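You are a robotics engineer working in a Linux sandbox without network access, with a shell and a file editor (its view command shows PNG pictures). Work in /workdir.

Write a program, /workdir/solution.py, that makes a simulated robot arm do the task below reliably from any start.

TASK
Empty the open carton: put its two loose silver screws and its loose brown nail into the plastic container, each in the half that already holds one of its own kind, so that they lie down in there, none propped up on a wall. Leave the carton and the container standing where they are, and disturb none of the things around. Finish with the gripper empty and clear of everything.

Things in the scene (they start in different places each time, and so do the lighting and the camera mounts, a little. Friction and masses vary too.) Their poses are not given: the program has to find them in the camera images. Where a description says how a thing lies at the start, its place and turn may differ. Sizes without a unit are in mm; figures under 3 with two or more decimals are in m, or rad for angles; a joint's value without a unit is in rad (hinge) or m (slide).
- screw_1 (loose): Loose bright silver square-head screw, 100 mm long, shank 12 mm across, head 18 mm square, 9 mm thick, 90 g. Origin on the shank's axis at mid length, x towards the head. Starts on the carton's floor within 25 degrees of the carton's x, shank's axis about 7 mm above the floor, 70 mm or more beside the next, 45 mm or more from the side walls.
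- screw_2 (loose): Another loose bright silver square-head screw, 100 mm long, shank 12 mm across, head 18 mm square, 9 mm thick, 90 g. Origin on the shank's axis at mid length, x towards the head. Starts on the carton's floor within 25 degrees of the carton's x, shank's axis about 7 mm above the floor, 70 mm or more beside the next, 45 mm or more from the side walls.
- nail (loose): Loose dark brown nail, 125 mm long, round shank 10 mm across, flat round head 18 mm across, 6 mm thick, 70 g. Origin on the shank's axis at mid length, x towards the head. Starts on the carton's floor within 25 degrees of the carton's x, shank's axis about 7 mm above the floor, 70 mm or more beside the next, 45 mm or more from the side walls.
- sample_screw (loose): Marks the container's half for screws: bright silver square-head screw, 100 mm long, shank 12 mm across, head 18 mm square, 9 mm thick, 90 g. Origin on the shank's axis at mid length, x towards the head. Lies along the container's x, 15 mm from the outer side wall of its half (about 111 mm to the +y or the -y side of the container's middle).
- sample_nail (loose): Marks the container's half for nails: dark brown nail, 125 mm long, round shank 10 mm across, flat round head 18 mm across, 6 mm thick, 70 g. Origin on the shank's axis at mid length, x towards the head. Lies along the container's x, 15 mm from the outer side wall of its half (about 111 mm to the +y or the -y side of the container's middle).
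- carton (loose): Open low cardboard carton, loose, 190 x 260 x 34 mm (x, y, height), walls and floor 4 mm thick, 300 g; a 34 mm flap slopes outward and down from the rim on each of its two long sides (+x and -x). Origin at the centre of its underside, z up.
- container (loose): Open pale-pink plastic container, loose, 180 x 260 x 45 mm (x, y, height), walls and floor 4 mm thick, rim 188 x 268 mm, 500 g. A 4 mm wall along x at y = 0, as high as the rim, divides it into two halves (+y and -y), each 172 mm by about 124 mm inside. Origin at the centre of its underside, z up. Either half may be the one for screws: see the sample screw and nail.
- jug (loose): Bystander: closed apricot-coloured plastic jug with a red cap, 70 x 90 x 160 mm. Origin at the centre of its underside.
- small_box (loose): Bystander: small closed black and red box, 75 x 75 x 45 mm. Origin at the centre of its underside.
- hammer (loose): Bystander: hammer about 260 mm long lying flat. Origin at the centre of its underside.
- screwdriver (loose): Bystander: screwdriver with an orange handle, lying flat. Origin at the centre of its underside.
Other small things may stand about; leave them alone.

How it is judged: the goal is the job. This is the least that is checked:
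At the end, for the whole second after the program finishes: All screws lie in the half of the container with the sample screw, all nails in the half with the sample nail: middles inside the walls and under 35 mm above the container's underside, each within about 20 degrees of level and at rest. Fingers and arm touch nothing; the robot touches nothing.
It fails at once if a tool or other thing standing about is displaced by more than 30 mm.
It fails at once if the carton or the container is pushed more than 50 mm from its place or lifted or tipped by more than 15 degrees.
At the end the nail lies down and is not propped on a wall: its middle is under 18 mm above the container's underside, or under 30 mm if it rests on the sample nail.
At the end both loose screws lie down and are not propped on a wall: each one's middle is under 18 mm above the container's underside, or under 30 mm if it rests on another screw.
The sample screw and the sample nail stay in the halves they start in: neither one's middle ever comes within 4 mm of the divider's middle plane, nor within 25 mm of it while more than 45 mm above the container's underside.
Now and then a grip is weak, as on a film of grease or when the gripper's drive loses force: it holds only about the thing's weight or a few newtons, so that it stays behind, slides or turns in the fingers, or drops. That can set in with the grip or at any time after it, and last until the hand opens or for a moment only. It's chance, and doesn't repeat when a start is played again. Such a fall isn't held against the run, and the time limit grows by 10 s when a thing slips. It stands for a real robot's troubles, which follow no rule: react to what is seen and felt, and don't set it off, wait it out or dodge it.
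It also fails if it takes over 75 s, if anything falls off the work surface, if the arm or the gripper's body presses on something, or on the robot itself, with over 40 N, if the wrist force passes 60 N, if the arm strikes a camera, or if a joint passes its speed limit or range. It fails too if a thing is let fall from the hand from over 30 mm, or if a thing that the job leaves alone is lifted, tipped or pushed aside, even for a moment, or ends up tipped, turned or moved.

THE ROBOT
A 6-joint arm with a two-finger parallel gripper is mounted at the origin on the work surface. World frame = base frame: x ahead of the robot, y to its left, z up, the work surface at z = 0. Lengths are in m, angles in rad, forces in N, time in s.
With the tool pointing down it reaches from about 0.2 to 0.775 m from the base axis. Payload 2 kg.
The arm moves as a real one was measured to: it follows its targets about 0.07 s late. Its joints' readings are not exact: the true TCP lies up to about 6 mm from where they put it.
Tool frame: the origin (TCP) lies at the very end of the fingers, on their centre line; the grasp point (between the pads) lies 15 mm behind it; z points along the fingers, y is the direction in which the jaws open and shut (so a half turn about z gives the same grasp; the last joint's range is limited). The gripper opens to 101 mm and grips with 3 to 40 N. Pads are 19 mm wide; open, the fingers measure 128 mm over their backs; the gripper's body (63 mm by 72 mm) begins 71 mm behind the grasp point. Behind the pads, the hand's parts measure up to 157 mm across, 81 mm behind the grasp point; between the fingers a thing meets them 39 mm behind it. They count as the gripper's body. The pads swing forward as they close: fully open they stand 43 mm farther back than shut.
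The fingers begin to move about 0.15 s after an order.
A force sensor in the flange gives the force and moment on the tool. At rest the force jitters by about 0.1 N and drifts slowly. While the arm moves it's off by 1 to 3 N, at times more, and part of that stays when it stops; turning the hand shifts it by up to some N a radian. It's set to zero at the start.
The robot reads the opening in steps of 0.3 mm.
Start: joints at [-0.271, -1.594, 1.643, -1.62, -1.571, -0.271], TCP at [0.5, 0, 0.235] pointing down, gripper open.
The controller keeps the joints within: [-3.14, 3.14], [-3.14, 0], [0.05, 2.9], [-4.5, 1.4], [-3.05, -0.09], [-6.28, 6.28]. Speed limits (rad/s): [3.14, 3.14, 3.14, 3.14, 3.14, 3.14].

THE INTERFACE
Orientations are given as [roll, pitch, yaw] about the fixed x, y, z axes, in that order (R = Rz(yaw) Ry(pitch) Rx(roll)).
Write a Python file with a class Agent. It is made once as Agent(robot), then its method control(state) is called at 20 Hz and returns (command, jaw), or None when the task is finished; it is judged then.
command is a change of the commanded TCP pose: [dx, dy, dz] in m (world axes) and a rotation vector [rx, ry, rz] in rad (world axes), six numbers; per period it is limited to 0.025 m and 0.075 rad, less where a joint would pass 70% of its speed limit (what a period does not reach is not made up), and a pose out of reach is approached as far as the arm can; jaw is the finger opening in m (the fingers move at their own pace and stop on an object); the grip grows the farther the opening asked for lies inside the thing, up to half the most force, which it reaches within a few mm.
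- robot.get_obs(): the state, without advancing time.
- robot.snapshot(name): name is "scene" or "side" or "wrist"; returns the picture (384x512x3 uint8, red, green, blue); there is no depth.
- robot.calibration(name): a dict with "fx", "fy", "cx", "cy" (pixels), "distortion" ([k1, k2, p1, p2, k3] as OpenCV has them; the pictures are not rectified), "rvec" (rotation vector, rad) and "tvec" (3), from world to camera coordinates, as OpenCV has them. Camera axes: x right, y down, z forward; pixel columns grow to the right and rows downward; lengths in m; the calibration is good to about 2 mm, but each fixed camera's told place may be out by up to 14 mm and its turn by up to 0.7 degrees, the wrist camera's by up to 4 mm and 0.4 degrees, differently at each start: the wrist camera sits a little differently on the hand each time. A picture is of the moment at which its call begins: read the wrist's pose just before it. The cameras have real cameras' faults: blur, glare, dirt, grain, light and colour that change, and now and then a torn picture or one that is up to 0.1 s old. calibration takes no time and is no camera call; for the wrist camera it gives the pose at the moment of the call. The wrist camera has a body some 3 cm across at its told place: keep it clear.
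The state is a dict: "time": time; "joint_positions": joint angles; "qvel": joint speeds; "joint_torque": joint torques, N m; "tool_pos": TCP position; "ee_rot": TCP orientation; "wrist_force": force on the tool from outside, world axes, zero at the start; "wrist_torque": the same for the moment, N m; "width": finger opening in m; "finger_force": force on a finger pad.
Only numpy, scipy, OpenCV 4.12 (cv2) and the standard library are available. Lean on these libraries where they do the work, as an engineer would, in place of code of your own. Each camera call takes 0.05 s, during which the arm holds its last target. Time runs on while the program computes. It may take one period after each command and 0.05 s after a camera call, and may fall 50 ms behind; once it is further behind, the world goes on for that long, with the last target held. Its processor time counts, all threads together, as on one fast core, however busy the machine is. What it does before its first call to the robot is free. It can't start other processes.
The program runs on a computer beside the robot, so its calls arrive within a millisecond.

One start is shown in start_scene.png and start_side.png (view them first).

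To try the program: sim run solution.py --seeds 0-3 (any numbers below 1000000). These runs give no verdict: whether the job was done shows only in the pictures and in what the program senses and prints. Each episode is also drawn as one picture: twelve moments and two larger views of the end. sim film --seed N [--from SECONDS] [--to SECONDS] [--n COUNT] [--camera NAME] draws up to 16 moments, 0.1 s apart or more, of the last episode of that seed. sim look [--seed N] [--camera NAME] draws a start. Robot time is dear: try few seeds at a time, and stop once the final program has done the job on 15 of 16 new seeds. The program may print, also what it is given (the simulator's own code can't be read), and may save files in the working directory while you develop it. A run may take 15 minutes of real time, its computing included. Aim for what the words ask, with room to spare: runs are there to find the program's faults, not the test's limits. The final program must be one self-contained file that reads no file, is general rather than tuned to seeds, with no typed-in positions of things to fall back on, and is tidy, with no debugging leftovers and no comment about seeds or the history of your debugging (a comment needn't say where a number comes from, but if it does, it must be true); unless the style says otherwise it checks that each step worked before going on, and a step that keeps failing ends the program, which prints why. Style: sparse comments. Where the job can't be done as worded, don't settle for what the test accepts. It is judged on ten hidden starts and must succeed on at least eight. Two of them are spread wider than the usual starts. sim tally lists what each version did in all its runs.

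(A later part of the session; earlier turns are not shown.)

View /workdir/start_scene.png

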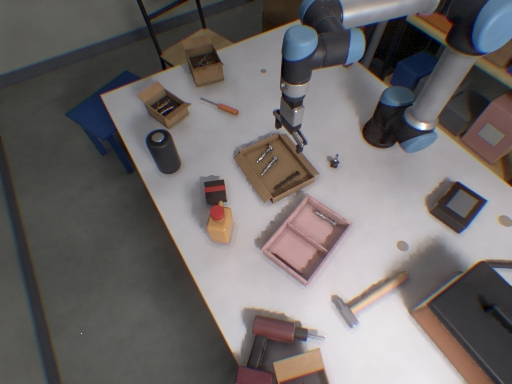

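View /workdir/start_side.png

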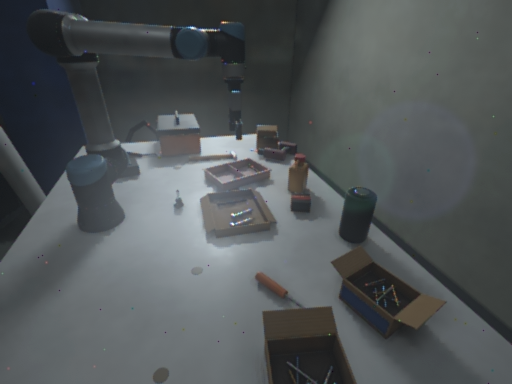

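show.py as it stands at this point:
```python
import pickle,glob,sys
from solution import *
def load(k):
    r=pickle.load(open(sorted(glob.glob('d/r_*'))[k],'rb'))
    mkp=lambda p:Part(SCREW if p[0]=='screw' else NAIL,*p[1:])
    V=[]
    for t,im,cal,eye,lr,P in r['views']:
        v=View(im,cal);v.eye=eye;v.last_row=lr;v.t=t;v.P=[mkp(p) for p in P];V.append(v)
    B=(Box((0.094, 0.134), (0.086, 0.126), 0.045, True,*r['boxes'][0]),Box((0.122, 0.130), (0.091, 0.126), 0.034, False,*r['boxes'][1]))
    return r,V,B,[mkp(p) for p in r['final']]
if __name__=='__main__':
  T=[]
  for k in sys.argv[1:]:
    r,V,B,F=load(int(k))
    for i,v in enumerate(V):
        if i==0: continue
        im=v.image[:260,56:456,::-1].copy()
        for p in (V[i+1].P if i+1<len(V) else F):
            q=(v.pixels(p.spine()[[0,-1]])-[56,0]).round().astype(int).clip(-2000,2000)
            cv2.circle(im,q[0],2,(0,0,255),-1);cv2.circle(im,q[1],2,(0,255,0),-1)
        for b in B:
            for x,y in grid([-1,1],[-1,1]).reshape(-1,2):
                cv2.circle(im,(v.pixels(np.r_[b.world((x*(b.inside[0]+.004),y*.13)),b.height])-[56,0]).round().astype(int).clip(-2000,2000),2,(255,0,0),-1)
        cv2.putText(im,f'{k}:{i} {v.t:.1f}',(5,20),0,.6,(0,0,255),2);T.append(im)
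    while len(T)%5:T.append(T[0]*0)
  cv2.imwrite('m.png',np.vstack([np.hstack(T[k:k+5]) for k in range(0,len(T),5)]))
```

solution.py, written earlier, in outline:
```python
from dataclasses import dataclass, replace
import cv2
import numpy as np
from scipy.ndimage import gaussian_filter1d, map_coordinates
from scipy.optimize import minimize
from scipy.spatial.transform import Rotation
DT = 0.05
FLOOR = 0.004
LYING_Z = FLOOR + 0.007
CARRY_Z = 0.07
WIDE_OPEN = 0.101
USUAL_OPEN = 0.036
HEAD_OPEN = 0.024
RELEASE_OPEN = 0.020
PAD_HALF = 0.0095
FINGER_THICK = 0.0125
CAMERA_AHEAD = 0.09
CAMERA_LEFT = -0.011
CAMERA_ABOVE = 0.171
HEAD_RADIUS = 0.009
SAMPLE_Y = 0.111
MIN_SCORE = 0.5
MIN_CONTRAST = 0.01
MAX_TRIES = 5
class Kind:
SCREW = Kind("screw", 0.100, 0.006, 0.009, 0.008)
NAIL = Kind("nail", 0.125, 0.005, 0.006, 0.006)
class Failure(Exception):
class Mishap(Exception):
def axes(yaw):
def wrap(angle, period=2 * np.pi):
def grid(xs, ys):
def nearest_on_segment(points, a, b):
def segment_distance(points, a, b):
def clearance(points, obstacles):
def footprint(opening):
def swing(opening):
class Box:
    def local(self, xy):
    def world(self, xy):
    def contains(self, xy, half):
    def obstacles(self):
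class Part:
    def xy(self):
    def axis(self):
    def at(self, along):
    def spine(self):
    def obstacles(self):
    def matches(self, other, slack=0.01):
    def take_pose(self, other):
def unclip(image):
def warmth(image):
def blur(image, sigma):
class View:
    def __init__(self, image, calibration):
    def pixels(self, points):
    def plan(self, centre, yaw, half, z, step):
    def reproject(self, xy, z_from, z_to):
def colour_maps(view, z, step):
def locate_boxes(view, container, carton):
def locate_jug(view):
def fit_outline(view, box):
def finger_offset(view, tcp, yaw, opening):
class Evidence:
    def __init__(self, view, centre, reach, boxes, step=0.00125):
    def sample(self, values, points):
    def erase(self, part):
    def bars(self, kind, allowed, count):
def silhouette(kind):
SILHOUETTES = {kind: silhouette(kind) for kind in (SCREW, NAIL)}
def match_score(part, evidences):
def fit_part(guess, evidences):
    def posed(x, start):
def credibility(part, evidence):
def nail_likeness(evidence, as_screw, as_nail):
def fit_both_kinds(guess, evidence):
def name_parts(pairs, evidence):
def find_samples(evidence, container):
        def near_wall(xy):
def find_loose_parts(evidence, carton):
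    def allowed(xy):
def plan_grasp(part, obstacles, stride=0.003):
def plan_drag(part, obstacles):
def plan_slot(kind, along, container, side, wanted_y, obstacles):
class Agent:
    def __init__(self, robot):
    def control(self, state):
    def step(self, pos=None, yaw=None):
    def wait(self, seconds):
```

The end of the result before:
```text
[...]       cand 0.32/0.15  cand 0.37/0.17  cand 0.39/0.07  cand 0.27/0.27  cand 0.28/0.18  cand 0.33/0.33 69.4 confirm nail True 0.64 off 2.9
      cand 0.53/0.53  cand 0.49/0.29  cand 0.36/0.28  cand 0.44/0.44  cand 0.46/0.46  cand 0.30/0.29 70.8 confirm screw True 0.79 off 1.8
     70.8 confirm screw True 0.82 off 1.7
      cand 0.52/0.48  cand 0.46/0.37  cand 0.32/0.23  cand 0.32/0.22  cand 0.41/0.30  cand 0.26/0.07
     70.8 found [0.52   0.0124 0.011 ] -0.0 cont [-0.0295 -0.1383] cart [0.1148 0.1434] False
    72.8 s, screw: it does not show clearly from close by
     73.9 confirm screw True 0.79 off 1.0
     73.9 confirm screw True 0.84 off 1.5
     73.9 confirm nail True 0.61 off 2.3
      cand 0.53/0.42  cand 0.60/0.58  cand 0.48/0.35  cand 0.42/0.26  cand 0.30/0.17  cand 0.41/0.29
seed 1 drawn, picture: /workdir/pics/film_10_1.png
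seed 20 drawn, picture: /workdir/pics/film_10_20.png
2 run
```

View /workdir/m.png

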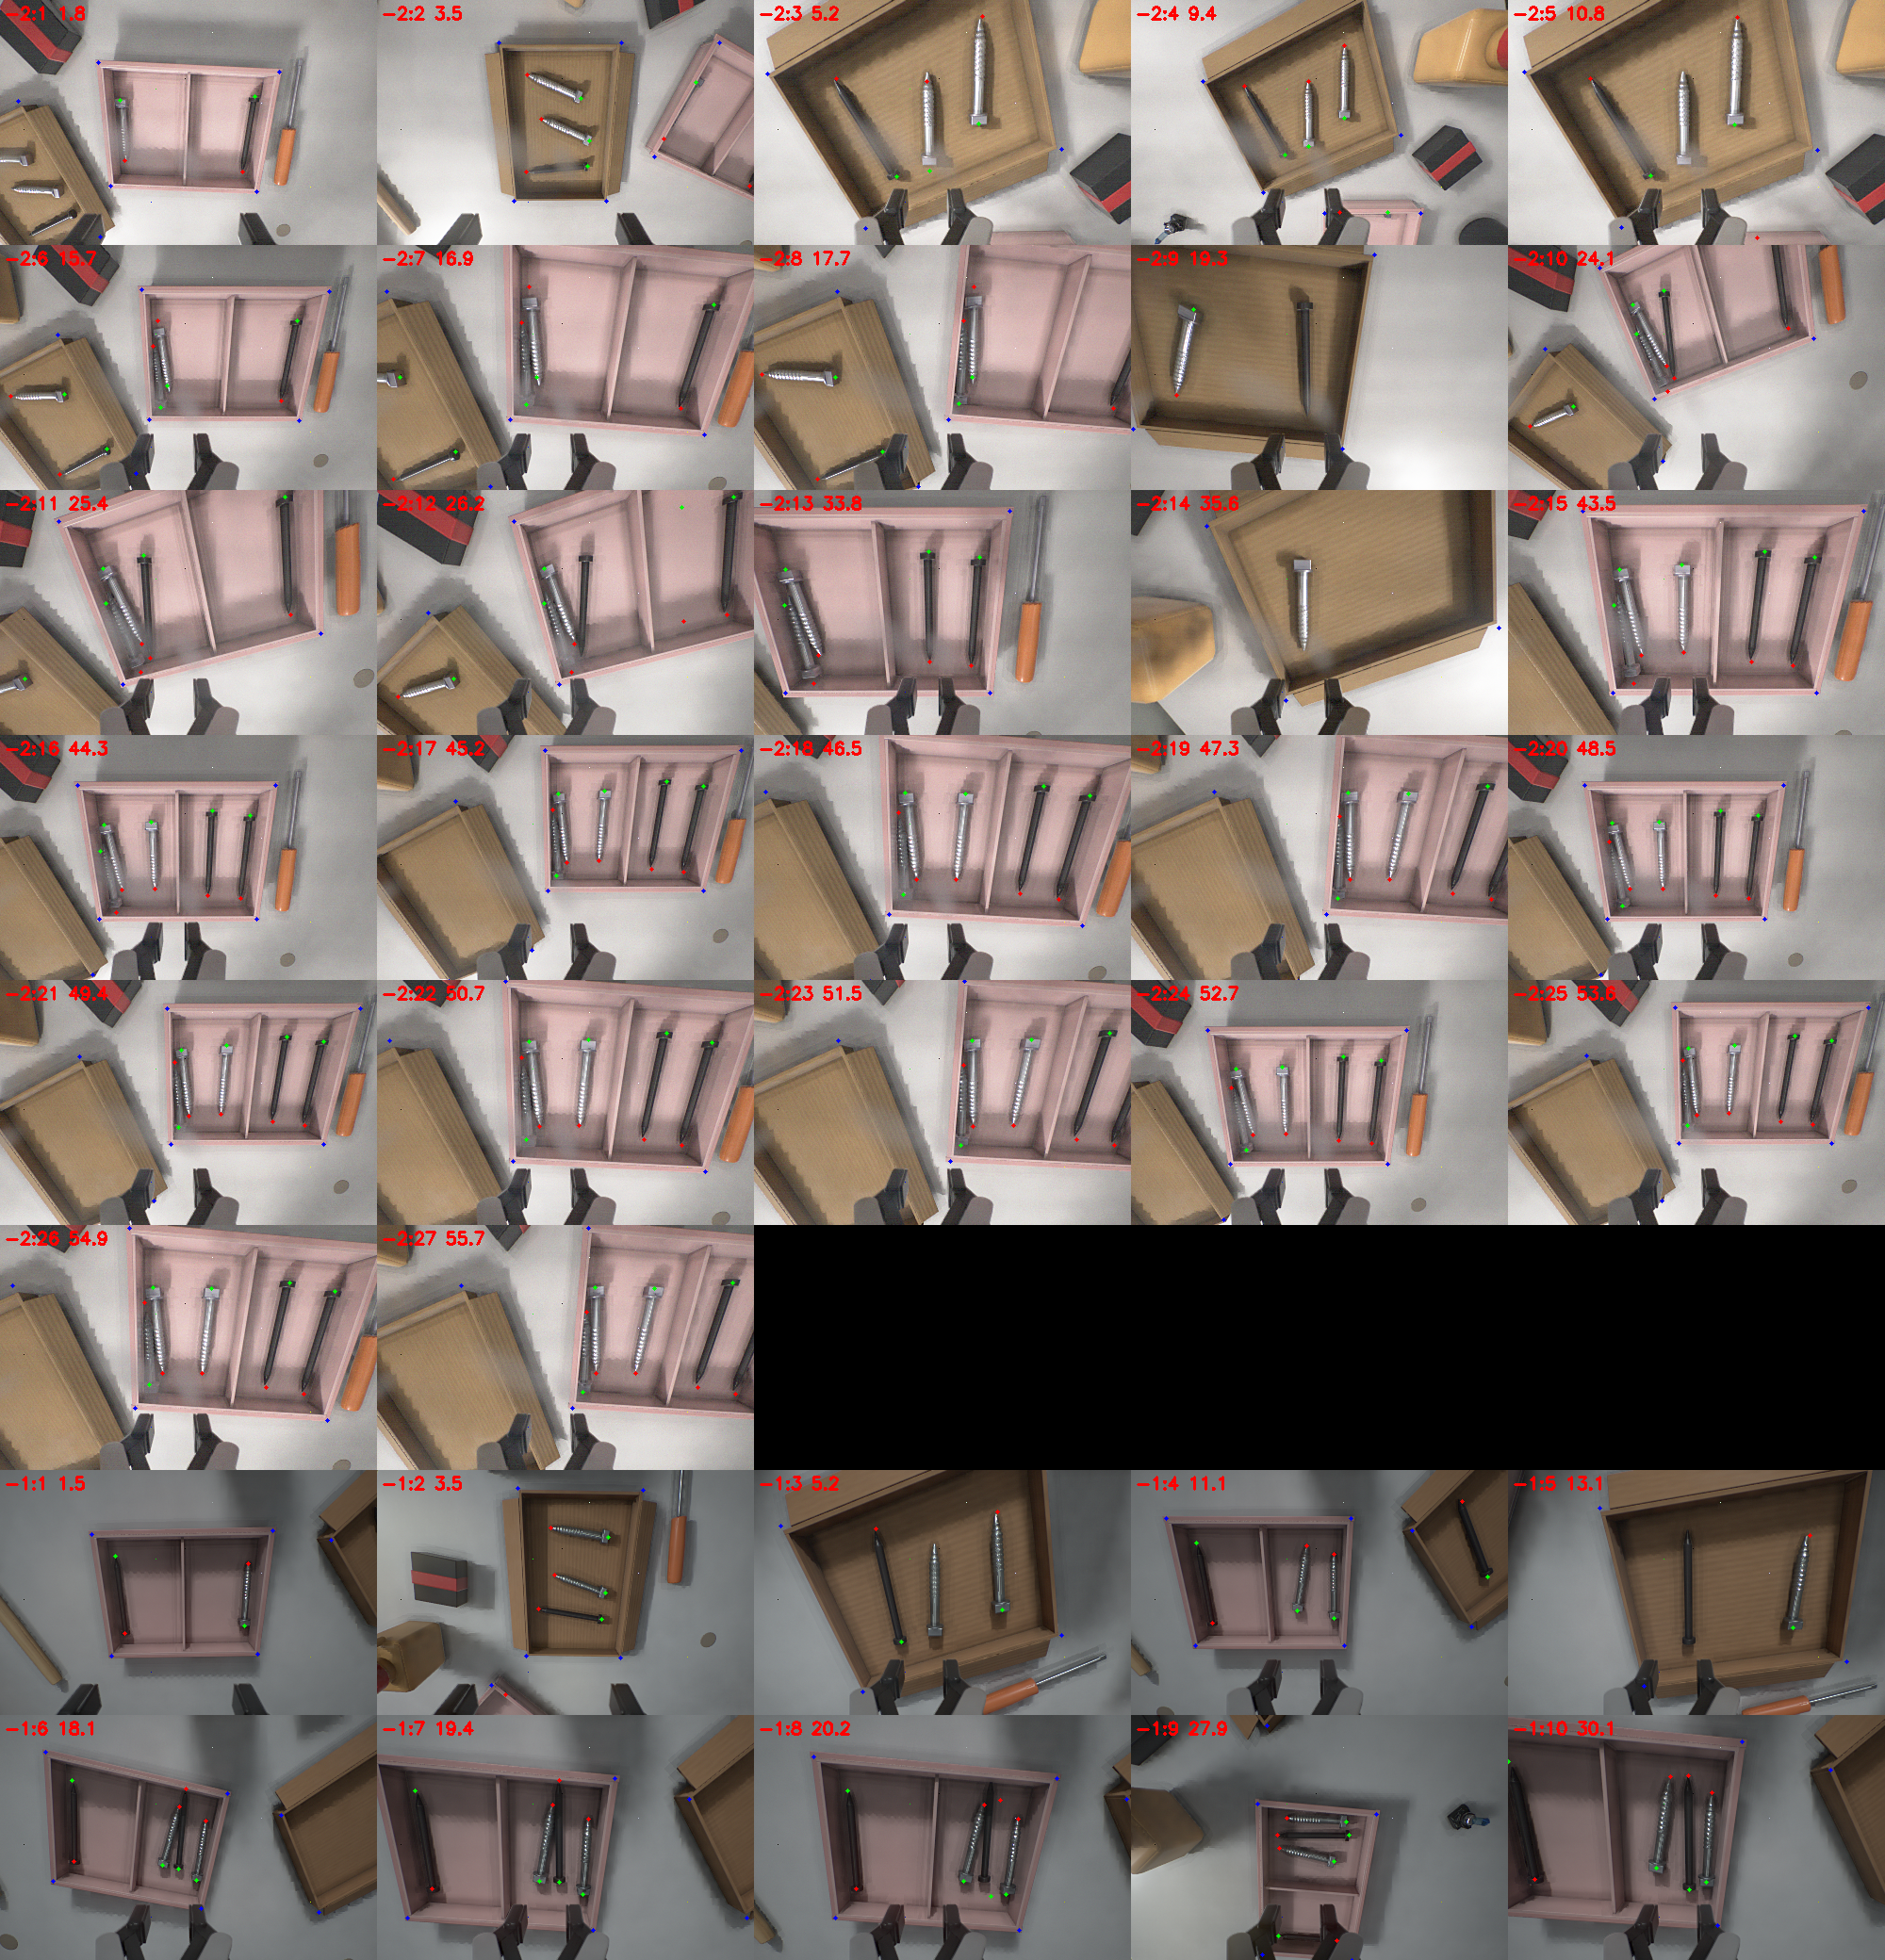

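```bash
cd /workdir; cat > t7.py <<'E'
from show import *
import solution
r,V,B,F=load(3); W=[]
A=Agent.__new__(Agent); A.boxes=B; A.first_views=V[:3]; A.samples=F[:2]; A.parts=F[2:]
g=lambda x:cv2.cvtColor(np.clip(x*255,0,255).astype('u1'),cv2.COLOR_GRAY2BGR)
c=np.array([.53,.012])
for i in (4,6,7,9,11):
    e=Evidence(V[i],c,.12,B); n=A.new_things(V[i],c,.12,F[2])
    im=V[i].plan(c,0,(.12,.12),LYING_Z,.00125)[0]
    fits=[fit_part(x,[n]) for x in n.bars(SCREW,lambda xy:np.linalg.norm(xy-c,axis=-1)<.1,3)]
    print(i,[(round(f.score,2),round(credibility(f,n),2),B[0].local(f.xy).round(3)) for f in fits])
    W.append(np.hstack([np.clip(im[...,::-1]*1.7,0,255).astype('u1'),g(e.maps[SCREW]),g(n.maps[SCREW]),g(e.speckle),g(abs(e.dark))]))
cv2.imwrite('m.png',cv2.resize(np.vstack(W),None,fx=1.8,fy=1.8))
E
python3 t7.py
```

View /workdir/m.png

```text
4 [(np.float64(0.45), np.float64(0.2), array([ 0.012, -0.132])), (np.float64(0.41), np.float64(0.41), array([-0.043, -0.152])), (np.float64(0.3), np.float64(0.18), array([-0.087, -0.158]))]
6 [(np.float64(0.68), np.float64(0.65), array([-0.027, -0.136])), (np.float64(0.67), np.float64(0.58), array([-0.027, -0.136])), (np.float64(0.68), np.float64(0.64), array([-0.027, -0.136]))]
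7 [(np.float64(0.5), np.float64(0.34), array([ 0.048, -0.133])), (np.float64(0.53), np.float64(0.38), array([-0.024, -0.134])), (np.float64(0.44), np.float64(0.43), array([-0.046, -0.147]))]
9 [(np.float64(0.55), np.float64(0.43), array([-0.027, -0.134])), (np.float64(0.32), np.float64(0.3), array([-0.139, -0.181])), (np.float64(0.41), np.float64(0.37), array([-0.046, -0.15 ]))]
11 [(np.float64(0.67), np.float64(0.66), array([-0.026, -0.136])), (np.float64(0.67), np.float64(0.66), array([-0.026, -0.136])), (np.float64(0.68), np.float64(0.65), array([-0.026, -0.137]))]
```

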